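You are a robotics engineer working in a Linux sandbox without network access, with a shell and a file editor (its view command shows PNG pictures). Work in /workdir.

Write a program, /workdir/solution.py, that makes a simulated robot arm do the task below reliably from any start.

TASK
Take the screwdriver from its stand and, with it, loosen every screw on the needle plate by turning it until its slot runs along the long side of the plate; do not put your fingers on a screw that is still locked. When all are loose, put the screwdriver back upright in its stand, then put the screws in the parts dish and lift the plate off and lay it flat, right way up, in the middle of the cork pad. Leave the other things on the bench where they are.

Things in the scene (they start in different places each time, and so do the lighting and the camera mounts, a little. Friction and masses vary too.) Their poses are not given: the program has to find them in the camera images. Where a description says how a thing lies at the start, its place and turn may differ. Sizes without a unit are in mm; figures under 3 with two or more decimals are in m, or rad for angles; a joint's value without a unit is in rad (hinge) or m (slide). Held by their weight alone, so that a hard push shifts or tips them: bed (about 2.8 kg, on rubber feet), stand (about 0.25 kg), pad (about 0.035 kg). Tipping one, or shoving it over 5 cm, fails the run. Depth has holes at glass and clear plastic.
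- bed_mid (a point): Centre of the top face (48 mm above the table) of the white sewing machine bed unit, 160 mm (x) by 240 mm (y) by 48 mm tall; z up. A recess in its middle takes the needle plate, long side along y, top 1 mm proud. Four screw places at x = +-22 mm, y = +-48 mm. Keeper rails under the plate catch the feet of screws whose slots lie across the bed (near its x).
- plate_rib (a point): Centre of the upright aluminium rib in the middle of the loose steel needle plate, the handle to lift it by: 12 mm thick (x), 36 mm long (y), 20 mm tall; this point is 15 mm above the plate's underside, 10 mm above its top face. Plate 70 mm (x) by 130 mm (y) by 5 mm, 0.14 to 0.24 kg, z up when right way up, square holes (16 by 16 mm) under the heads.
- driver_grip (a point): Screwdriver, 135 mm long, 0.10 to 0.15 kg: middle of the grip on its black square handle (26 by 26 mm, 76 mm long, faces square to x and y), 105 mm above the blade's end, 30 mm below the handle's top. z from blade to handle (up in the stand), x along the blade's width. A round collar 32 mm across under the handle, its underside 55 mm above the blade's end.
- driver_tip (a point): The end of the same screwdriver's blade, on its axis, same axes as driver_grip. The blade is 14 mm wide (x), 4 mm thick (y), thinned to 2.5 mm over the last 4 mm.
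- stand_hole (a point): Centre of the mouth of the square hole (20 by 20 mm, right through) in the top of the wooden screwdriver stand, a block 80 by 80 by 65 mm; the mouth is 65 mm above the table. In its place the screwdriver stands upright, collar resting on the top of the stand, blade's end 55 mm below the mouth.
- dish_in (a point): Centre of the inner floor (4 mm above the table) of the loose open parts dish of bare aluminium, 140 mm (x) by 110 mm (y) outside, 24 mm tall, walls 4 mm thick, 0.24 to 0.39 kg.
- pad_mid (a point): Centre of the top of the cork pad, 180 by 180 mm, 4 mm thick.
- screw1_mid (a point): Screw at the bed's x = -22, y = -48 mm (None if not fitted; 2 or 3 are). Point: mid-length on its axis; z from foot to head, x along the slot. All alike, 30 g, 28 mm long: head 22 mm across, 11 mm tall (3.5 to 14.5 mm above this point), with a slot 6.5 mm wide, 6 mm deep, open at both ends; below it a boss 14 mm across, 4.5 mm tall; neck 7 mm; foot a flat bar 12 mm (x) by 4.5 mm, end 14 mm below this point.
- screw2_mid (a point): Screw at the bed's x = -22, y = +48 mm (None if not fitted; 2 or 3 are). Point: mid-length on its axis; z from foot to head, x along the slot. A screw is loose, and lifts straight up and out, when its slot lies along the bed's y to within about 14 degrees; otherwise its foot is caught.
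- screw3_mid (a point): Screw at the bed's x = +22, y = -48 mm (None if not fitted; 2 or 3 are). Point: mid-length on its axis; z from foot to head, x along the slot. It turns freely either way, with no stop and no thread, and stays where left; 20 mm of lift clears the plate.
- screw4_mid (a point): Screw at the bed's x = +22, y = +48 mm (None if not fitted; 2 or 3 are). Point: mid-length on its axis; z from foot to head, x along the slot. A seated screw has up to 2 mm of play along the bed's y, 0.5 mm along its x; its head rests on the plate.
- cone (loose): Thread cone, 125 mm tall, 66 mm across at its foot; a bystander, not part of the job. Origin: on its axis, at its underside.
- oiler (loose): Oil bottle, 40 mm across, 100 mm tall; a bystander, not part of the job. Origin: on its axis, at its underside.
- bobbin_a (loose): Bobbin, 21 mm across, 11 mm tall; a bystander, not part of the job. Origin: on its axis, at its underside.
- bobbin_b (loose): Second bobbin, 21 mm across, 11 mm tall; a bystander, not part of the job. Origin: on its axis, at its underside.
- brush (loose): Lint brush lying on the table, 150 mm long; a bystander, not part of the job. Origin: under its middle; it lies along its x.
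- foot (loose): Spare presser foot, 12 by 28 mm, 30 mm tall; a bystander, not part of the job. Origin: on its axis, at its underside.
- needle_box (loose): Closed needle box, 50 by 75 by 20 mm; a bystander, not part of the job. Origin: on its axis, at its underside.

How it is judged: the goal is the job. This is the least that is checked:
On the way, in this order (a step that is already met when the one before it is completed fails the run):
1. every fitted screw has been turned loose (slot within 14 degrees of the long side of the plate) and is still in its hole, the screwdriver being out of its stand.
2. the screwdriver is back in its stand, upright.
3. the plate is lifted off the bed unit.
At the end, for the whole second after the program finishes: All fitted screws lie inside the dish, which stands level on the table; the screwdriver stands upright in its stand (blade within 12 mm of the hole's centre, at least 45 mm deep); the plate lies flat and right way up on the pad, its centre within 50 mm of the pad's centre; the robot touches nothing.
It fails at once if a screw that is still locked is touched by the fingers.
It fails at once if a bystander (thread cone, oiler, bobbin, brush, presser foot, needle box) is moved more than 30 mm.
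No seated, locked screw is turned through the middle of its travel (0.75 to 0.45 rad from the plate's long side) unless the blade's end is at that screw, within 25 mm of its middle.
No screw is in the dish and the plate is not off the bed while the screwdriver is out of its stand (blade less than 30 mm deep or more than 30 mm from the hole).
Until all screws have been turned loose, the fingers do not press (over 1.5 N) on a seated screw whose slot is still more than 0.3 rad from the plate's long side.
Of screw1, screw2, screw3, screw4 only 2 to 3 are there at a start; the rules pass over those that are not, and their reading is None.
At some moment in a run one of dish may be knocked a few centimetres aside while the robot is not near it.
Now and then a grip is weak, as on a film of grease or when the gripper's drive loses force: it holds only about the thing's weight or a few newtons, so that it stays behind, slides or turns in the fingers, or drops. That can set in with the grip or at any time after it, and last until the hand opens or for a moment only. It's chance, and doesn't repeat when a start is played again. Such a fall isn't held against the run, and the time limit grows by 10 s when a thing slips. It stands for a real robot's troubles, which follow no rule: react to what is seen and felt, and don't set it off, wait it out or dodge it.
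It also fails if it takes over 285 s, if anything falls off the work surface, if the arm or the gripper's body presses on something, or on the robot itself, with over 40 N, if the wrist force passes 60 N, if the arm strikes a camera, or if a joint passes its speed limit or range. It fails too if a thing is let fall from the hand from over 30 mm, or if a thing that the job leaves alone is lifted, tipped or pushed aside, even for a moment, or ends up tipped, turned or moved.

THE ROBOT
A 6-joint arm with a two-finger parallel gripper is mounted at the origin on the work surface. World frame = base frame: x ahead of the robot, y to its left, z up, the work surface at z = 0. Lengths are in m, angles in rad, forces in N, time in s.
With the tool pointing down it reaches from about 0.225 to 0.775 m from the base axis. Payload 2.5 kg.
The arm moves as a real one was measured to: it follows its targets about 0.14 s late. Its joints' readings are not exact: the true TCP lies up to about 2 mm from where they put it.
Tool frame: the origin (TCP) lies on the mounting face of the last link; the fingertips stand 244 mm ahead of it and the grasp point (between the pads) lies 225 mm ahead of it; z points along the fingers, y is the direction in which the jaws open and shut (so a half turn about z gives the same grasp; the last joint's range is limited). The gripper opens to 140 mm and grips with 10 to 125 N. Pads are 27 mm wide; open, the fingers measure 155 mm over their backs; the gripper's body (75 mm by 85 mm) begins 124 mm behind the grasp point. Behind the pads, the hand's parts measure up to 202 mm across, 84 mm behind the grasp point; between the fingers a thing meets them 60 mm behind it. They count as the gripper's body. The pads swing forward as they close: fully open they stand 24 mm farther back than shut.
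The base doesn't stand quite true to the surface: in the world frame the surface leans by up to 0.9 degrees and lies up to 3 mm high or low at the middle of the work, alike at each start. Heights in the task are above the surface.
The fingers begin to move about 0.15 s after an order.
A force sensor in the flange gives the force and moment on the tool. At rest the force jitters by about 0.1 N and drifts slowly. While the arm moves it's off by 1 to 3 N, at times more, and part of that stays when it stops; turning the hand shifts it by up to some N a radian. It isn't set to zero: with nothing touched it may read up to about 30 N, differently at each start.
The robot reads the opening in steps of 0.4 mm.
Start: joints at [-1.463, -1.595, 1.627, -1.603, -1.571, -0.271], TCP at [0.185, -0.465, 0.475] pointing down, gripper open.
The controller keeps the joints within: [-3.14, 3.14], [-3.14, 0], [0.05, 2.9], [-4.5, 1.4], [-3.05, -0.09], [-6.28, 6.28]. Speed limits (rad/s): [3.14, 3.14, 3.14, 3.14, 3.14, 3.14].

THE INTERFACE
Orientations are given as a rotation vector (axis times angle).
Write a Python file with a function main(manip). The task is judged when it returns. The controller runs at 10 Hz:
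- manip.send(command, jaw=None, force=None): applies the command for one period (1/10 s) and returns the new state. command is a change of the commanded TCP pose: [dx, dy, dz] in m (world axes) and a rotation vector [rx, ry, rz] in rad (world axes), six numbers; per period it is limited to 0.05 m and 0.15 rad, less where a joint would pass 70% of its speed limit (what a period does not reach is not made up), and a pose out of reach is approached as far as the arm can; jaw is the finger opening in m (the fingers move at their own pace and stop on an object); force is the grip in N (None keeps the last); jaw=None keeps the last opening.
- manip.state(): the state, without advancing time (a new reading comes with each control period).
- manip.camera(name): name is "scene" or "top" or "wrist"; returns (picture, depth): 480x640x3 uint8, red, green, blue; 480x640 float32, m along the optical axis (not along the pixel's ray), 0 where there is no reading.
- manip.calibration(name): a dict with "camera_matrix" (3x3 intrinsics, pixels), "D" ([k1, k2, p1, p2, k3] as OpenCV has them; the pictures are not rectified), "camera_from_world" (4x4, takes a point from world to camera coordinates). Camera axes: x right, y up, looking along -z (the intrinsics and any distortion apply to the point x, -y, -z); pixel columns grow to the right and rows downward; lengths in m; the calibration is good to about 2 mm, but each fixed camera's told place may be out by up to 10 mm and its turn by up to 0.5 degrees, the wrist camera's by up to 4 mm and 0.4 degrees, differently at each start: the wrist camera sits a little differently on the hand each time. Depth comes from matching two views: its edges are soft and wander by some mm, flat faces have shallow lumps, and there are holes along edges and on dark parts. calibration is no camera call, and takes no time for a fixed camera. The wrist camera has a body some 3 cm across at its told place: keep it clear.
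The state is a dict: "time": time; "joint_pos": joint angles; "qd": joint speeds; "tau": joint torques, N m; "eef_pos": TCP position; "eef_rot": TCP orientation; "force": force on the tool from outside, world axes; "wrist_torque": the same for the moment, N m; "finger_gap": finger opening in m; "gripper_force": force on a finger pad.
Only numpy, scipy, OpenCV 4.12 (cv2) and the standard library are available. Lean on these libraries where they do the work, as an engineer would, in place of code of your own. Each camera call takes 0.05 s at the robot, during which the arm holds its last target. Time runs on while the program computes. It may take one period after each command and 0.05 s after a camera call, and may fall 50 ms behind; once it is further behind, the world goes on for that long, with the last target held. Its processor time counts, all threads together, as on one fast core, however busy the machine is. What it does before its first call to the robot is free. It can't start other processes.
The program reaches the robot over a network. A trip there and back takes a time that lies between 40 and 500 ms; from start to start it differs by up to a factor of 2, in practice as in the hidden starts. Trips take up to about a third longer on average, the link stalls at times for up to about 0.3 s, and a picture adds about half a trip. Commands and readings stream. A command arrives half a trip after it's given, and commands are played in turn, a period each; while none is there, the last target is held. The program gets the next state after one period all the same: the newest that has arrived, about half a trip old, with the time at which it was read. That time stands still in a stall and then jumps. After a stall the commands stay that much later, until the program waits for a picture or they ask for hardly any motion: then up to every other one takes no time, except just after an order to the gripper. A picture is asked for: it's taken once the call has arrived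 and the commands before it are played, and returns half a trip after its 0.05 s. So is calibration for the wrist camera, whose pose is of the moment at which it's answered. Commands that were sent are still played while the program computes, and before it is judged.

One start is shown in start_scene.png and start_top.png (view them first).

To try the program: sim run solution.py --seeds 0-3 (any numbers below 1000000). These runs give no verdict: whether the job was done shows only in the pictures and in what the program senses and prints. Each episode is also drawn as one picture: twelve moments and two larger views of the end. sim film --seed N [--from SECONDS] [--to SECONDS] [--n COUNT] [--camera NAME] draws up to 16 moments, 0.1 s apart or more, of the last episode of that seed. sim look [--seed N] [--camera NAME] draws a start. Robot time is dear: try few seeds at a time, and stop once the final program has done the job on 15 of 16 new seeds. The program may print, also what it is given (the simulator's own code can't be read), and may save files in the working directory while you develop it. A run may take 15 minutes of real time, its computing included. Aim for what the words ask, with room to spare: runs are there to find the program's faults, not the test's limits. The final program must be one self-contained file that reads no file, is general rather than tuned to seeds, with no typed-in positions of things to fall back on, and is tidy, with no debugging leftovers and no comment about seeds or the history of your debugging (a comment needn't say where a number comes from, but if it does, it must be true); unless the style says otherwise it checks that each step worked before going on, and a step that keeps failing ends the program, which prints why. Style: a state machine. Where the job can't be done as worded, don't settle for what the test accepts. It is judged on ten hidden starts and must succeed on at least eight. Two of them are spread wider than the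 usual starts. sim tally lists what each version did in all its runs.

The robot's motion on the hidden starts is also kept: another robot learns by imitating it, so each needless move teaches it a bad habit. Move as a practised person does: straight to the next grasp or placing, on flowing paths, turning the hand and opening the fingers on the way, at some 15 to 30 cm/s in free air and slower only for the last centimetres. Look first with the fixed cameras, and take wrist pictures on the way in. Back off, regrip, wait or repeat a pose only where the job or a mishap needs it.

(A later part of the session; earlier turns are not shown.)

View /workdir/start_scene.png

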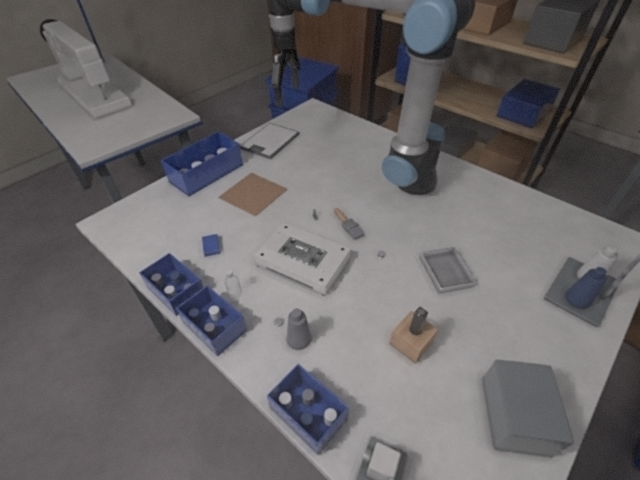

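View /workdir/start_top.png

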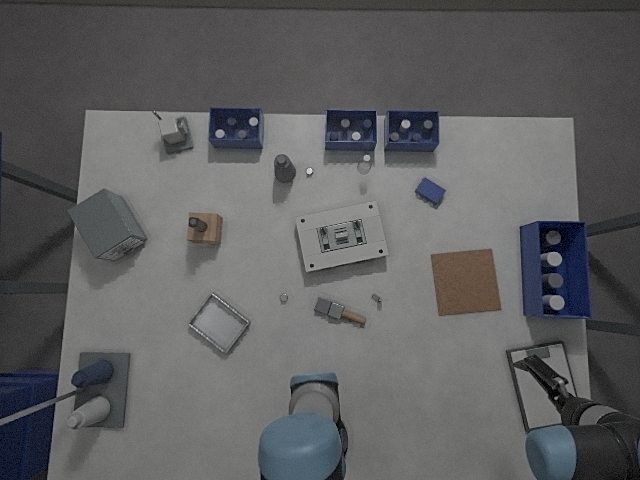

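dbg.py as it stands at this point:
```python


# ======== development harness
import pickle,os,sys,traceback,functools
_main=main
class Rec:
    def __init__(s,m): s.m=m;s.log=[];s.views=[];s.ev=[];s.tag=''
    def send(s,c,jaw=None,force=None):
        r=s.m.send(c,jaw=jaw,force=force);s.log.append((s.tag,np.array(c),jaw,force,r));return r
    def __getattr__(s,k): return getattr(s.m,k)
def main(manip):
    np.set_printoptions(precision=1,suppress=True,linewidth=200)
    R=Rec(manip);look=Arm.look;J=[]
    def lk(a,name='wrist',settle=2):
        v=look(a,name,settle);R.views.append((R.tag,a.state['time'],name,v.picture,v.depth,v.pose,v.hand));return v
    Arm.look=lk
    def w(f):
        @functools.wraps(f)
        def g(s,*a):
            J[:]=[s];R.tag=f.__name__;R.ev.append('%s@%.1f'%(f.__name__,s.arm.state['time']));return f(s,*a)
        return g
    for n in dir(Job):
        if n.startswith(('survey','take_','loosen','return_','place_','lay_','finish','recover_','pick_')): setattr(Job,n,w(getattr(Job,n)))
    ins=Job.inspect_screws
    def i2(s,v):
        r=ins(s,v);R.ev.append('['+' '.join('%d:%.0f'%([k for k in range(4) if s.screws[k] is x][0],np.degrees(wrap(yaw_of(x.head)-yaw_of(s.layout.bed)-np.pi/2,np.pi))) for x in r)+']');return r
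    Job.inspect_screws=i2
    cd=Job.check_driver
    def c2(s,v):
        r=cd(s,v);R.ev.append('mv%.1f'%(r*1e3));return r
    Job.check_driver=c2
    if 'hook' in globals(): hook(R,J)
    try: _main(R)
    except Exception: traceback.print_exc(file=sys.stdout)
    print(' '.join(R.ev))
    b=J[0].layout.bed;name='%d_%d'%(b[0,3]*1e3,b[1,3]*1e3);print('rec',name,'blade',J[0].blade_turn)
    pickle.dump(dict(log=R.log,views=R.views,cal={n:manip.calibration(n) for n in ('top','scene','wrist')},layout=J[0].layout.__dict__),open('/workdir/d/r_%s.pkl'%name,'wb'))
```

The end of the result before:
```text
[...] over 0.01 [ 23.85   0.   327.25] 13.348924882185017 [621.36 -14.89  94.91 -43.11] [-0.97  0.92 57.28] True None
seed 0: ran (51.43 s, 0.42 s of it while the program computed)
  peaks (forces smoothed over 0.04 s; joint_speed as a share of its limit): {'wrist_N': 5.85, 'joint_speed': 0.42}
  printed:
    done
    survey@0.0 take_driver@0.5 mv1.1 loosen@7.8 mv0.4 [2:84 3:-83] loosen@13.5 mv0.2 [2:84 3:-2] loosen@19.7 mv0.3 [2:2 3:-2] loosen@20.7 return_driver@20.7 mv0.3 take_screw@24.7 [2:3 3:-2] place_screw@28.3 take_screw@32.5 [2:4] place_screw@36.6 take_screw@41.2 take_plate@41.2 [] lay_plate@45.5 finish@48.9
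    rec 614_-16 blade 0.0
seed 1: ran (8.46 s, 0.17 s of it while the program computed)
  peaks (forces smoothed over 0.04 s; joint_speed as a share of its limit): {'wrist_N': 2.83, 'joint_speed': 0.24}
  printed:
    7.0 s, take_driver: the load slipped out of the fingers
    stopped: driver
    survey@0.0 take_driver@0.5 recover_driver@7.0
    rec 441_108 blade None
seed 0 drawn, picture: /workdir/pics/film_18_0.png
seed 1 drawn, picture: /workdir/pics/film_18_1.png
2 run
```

View /workdir/pics/film_18_0.png

```bash
cd /workdir; cat > lg.py <<'E'
import pickle,sys,numpy as np
from scipy.spatial.transform import Rotation as R
np.set_printoptions(precision=1,suppress=True,linewidth=200)
o=pickle.load(open('d/r_%s.pkl'%sys.argv[1],'rb'));a,b=map(float,sys.argv[2:4]);f0=None
for tag,c,j,f,s in o['log']:
    if a<=s['time']<=b:
        f0=s['force'] if f0 is None else f0;M=R.from_rotvec(s['eef_rot']).as_matrix()
        print('%.2f'%s['time'],tag[:9],c[:3]*1e3,(s['eef_pos']+M[:,2]*.244)*1e3,'%.0f'%np.degrees(np.arctan2(M[1,0],M[0,0])),s['force']-f0,'%.1f %.1f'%(s['finger_gap']*1e3,s['gripper_force']))
E
cat > vw.py <<'E'
import pickle,sys,numpy as np,cv2
o=pickle.load(open('d/r_%s.pkl'%sys.argv[1],'rb'));a,b=map(float,sys.argv[2:4]);r=[]
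for tag,t,n,im,d,_,_ in o['views']:
    if a<=t<=b:
        im=im[...,::-1].copy();cv2.putText(im,'%s %.1f'%(tag,t),(5,25),0,.8,(0,0,255),2);r.append(im)
k=3 if len(r)<=9 else 4
while len(r)%k: r.append(r[0]*0)
I=np.vstack([np.hstack(r[i:i+k]) for i in range(0,len(r),k)]);cv2.imwrite('m.png',cv2.resize(I,None,fx=3/k*.85,fy=3/k*.85,interpolation=cv2.INTER_AREA))
E
python3 lg.py 441_108 5 8; python3 lg.py 614_-16 10 15; python3 vw.py 614_-16 1 60
```

View /workdir/m.png

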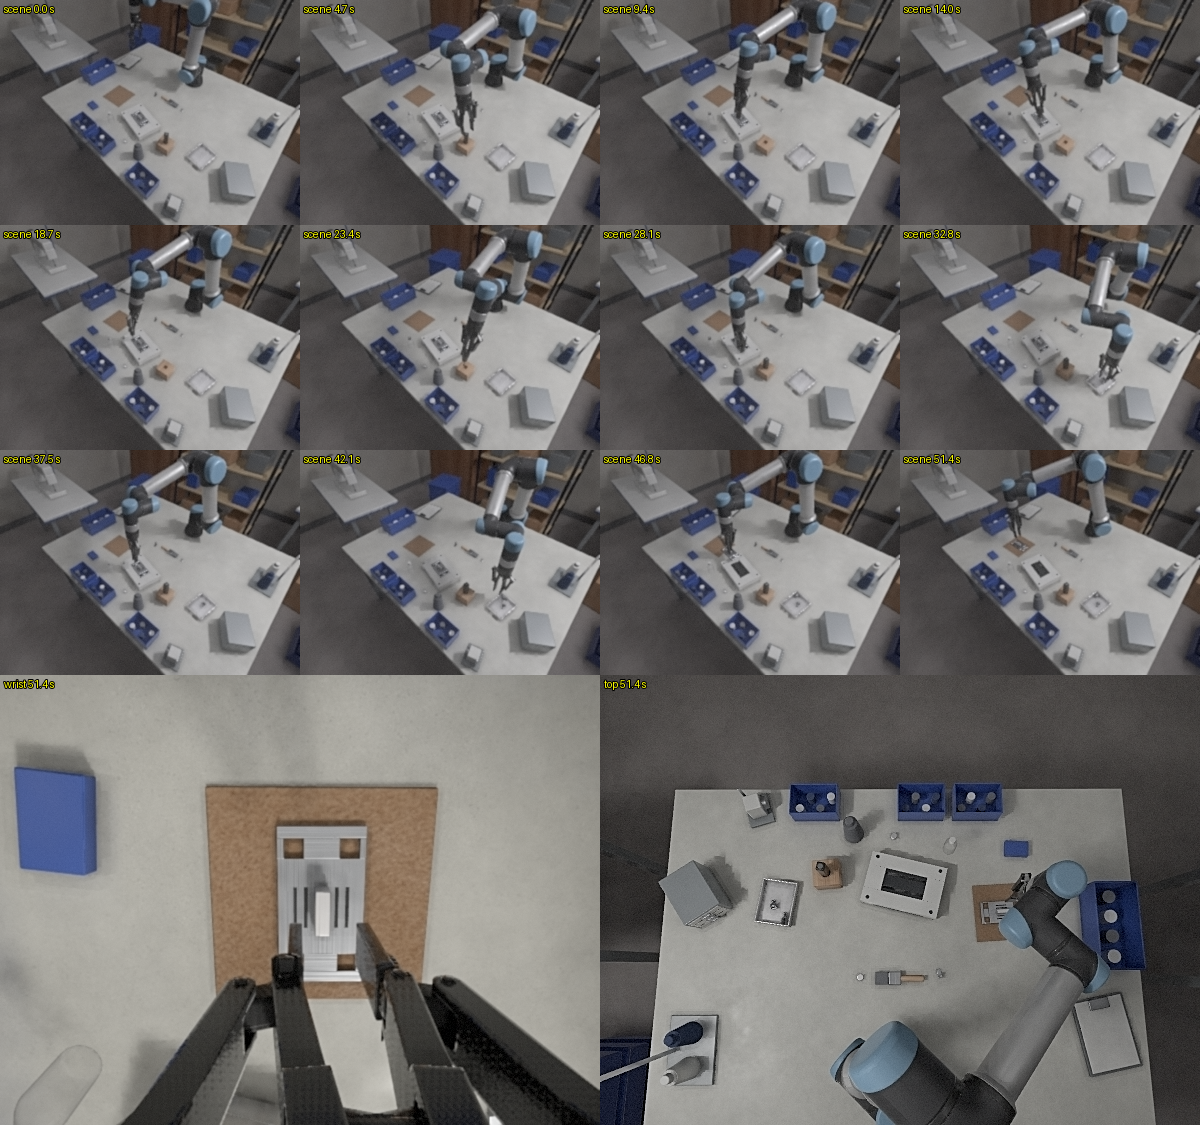

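```text
5.03 take_driv [  3.1  -4.6 -12. ] [515.7 352.4 166. ] -76 [0. 0. 0.] 50.2 0.0
5.12 take_driv [  0.3  -0.4 -12.2] [519.  345.6 157.1] -74 [ 1.1 -0.5  0.4] 50.2 0.0
5.22 take_driv [  0.    0.  -11.5] [521.2 340.8 146. ] -74 [ 1.   0.6 -0.3] 50.2 0.0
5.33 take_driv [  0.    0.  -11.5] [521.9 339.1 134.2] -73 [-0.3 -0.3 -0. ] 50.2 0.0
5.42 take_driv [ 0.   0.  -8.2] [522.1 338.6 122.5] -73 [ 0.4 -0.5 -1.4] 50.2 0.0
5.53 take_driv [ 0.   0.  -4.4] [522.  338.5 111.6] -73 [ 1.1 -0.1 -0.2] 50.2 0.0
5.62 take_driv [ 0.   0.  -2.8] [521.9 338.5 103.3] -73 [-0.3  0.3 -0.9] 50.2 0.0
5.72 take_driv [0. 0. 0.] [521.9 338.5  98. ] -73 [ 0.3  0.  -0.9] 50.2 0.0
5.83 take_driv [0. 0. 0.] [521.9 338.4  95.1] -73 [ 0.4 -0.4 -0.8] 50.2 0.0
5.92 take_driv [0. 0. 0.] [522.  338.5  94.2] -73 [ 0.1  0.  -0.9] 35.9 0.0
6.03 take_driv [0. 0. 0.] [522.1 338.5  94.2] -73 [-0.5 -0.5  1.8] 25.9 25.4
6.12 take_driv [0. 0. 0.] [522.1 338.5  94.2] -73 [-0.4 -0.6  2.2] 25.9 25.4
6.22 take_driv [0.  0.  3.1] [522.1 338.5  94.2] -73 [-0.4 -0.5  2.3] 25.9 25.4
6.33 take_driv [0.  0.  9.4] [522.  338.5  94.4] -73 [-0.1 -0.1 -2.2] 25.9 25.1
6.42 take_driv [ 0.   0.  15.4] [521.8 338.4  97.4] -73 [ 0.9  0.6 -2.5] 25.9 25.1
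6.53 take_driv [ 0.  0. 17.] [521.8 338.4 105.6] -73 [ 0.9 -0.5 -3. ] 25.9 25.1
6.62 take_driv [ 0.  0. 17.] [522.  338.4 119. ] -73 [ 1.1 -0.1 -2.8] 25.9 25.1
6.72 take_driv [ 0.   0.  15.4] [522.1 338.5 135.1] -73 [ 0.2 -1.3 -1.7] 25.5 18.1
6.83 take_driv [0.  0.  9.4] [522.2 338.5 151.7] -73 [ 0.   0.4 -2.9] 25.9 6.8
6.92 take_driv [0.  0.  3.1] [522.3 338.6 166.7] -73 [-0.3  0.5 -1. ] 25.9 3.2
7.03 take_driv [0. 0. 0.] [522.3 338.6 177.1] -73 [ 0.4 -0.3 -0.2] 0.8 0.0
10.00 loosen [-4.7 -1.7 -5.7] [665.3  24.6 174. ] 167 [0. 0. 0.] 25.5 26.1
10.11 loosen [-4.3 -1.6 -5.3] [662.   24.8 169.9] 168 [ 0.6 -0.3  0.5] 25.5 26.1
10.20 loosen [-2.1 -0.8 -5.8] [658.2  25.1 165.1] 170 [-0.2  0.3 -0.5] 25.5 26.0
10.31 loosen [-0.1 -0.  -4.5] [654.1  25.4 159.2] 172 [ 0.1 -0.8  0.3] 25.5 26.0
10.41 loosen [ 0.   0.  -2.4] [651.9  25.6 153.9] 173 [-0.5  0.4  0.3] 25.5 26.0
10.51 loosen [0. 0. 0.] [651.2  25.6 149.6] 173 [ 0.2 -0.1  0.2] 25.5 26.0
10.61 loosen [0. 0. 0.] [651.   25.7 147.1] 173 [ 0.3 -0.3 -0.1] 25.5 26.0
10.70 loosen [ 0.   0.  -1.2] [651.   25.7 146.5] 173 [ 0.7 -0.1  0.4] 25.5 26.0
10.81 loosen [ 0.   0.  -1.1] [651.   25.7 146.1] 173 [ 0.2 -0.2  0.7] 25.5 26.0
10.91 loosen [ 0.   0.  -0.4] [651.   25.7 145.1] 173 [ 0.7 -0.   0.4] 25.5 26.0
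11.01 loosen [ 0.   0.  -0.9] [651.   25.7 144.2] 173 [ 0.4  0.1 -0.1] 25.5 26.0
11.10 loosen [ 0.   0.  -0.9] [651.   25.7 143.5] 173 [ 0.2 -0.4 -0. ] 25.5 26.0
11.21 loosen [ 0.   0.  -0.3] [651.   25.7 142.6] 173 [-0.   0.3 -0.3] 25.5 26.0
11.30 loosen [-0.1 -0.8  0. ] [651.1  25.7 141.9] 173 [-0.7 -0.2  2.8] 25.5 26.3
11.41 loosen [-0.2 -2.5  0. ] [651.2  25.7 141.9] 174 [-0.8 -0.3  4.1] 25.5 26.5
11.50 loosen [-0.1 -4.2  0. ] [651.3  25.8 141.9] 175 [-0.4  0.2  3.4] 25.5 26.5
11.61 loosen [ 0.4 -5.4  0. ] [651.3  26.1 141.8] 178 [-0.2  0.2  4.4] 25.5 26.5
11.70 loosen [ 1.  -5.4  0. ] [651.3  26.4 141.8] -178 [0.4 0.2 4.4] 25.5 26.4
11.81 loosen [ 1.6 -5.2 -0. ] [651.1  26.9 141.8] -172 [0.5 1.1 4.3] 25.5 26.3
11.91 loosen [ 2.2 -5.   0. ] [650.9  27.3 141.7] -166 [2.  1.6 4.5] 25.5 26.4
12.00 loosen [ 2.7 -4.7  0. ] [650.7  27.7 141.7] -160 [1.5 1.3 2.9] 25.5 26.4
12.11 loosen [ 3.2 -4.4  0. ] [650.4  28.2 141.6] -153 [1.5 2.5 3.7] 25.5 26.4
12.21 loosen [ 3.7 -4.   0. ] [650.1  28.6 141.6] -147 [1.3 2.5 3.7] 25.5 26.4
12.31 loosen [ 4.1 -3.6 -0. ] [649.7  29.  141.6] -140 [1.5 3.8 3. ] 25.5 26.3
12.41 loosen [ 4.5 -3.1  0. ] [649.3  29.3 141.5] -134 [0.4 5.  1.7] 25.5 26.3
12.50 loosen [ 4.8 -2.6  0. ] [648.9  29.5 141.5] -128 [1.2 5.8 1.9] 25.5 26.2
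12.61 loosen [ 5.1 -2.   0. ] [648.4  29.8 141.5] -121 [0.5 6.4 2. ] 25.5 26.2
12.71 loosen [ 5.2 -1.5 -0. ] [647.9  30.  141.5] -115 [0.4 5.1 2.1] 25.5 26.2
12.81 loosen [ 4.1 -0.7  0. ] [647.4  30.1 141.4] -109 [0.1 6.8 1.6] 25.5 26.2
12.91 loosen [ 2.5 -0.3  0. ] [647.   30.2 141.4] -103 [0.  6.3 1.1] 25.5 26.2
13.00 loosen [ 0.8 -0.1  0. ] [646.7  30.2 141.4] -98 [0.2 6.3 1.7] 25.5 26.2
13.10 loosen [-0.8  0.1  0. ] [646.4  30.2 141.5] -95 [-0.   7.7  1.8] 25.5 26.2
13.21 loosen [-2.3  0.2  0. ] [646.3  30.2 141.5] -94 [-0.3  7.   2.2] 25.5 26.2
13.31 loosen [-3.4  0.5  0. ] [646.4  30.2 141.5] -95 [-0.2  6.8  1.9] 25.5 26.3
13.41 loosen [-2.2  0.5 -0. ] [646.6  30.2 141.5] -97 [-0.2  7.3  1.7] 25.5 26.3
13.50 loosen [-0.7  0.2  0. ] [646.8  30.2 141.5] -100 [-0.5  7.2  1.5] 25.5 26.3
13.61 loosen [0.  0.  3.4] [646.9  30.2 141.5] -102 [0.1 6.6 1.1] 25.5 26.3
13.71 loosen [ 0.   0.  10.1] [646.8  30.3 142.2] -104 [-0.3  6.3 -0.5] 25.5 26.1
13.81 loosen [-0.4 -0.3 10.6] [646.7  30.3 146.2] -104 [-0.7  6.2 -0.7] 25.5 26.1
13.90 loosen [-2.3 -1.9  4.4] [646.9  30.1 153.9] -104 [-0.9  6.3 -0.4] 25.5 26.1
14.00 loosen [-3.5 -2.7  0.3] [647.1  29.4 162.8] -105 [0.1 7.4 1.1] 25.5 26.1
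14.11 loosen [-5.1 -3.8  0.5] [647.1  27.  168.2] -107 [0.3 6.8 0.9] 25.5 26.1
14.21 loosen [-6.3 -4.3  0.6] [646.8  23.1 169.7] -111 [1.  6.7 0.1] 25.5 26.1
14.31 loosen [-6.  -3.7  0.6] [646.6  17.3 170.4] -117 [0.5 6.8 0.4] 25.5 26.1
14.41 loosen [-5.4 -3.1  0.6] [646.3  10.1 171.1] -123 [ 2.1  4.9 -0.2] 25.5 26.1
14.51 loosen [-4.8 -2.5  0.6] [645.9   2.2 171.7] -131 [1.2 5.  1.3] 25.5 26.1
14.61 loosen [-4.  -2.   0.6] [645.5  -5.9 172.3] -138 [1.6 3.6 0.4] 25.5 26.1
14.71 loosen [-3.3 -1.6  0.6] [645.1 -14.  172.9] -146 [0.9 3.5 0.1] 25.5 26.1
14.81 loosen [-2.4 -1.4  0.6] [644.6 -22.2 173.5] -154 [1.6 3.8 1.2] 25.5 26.1
14.91 loosen [-1.6 -1.2  0.6] [644.  -30.5 174.1] -161 [ 0.   1.2 -1.2] 25.5 26.1
```

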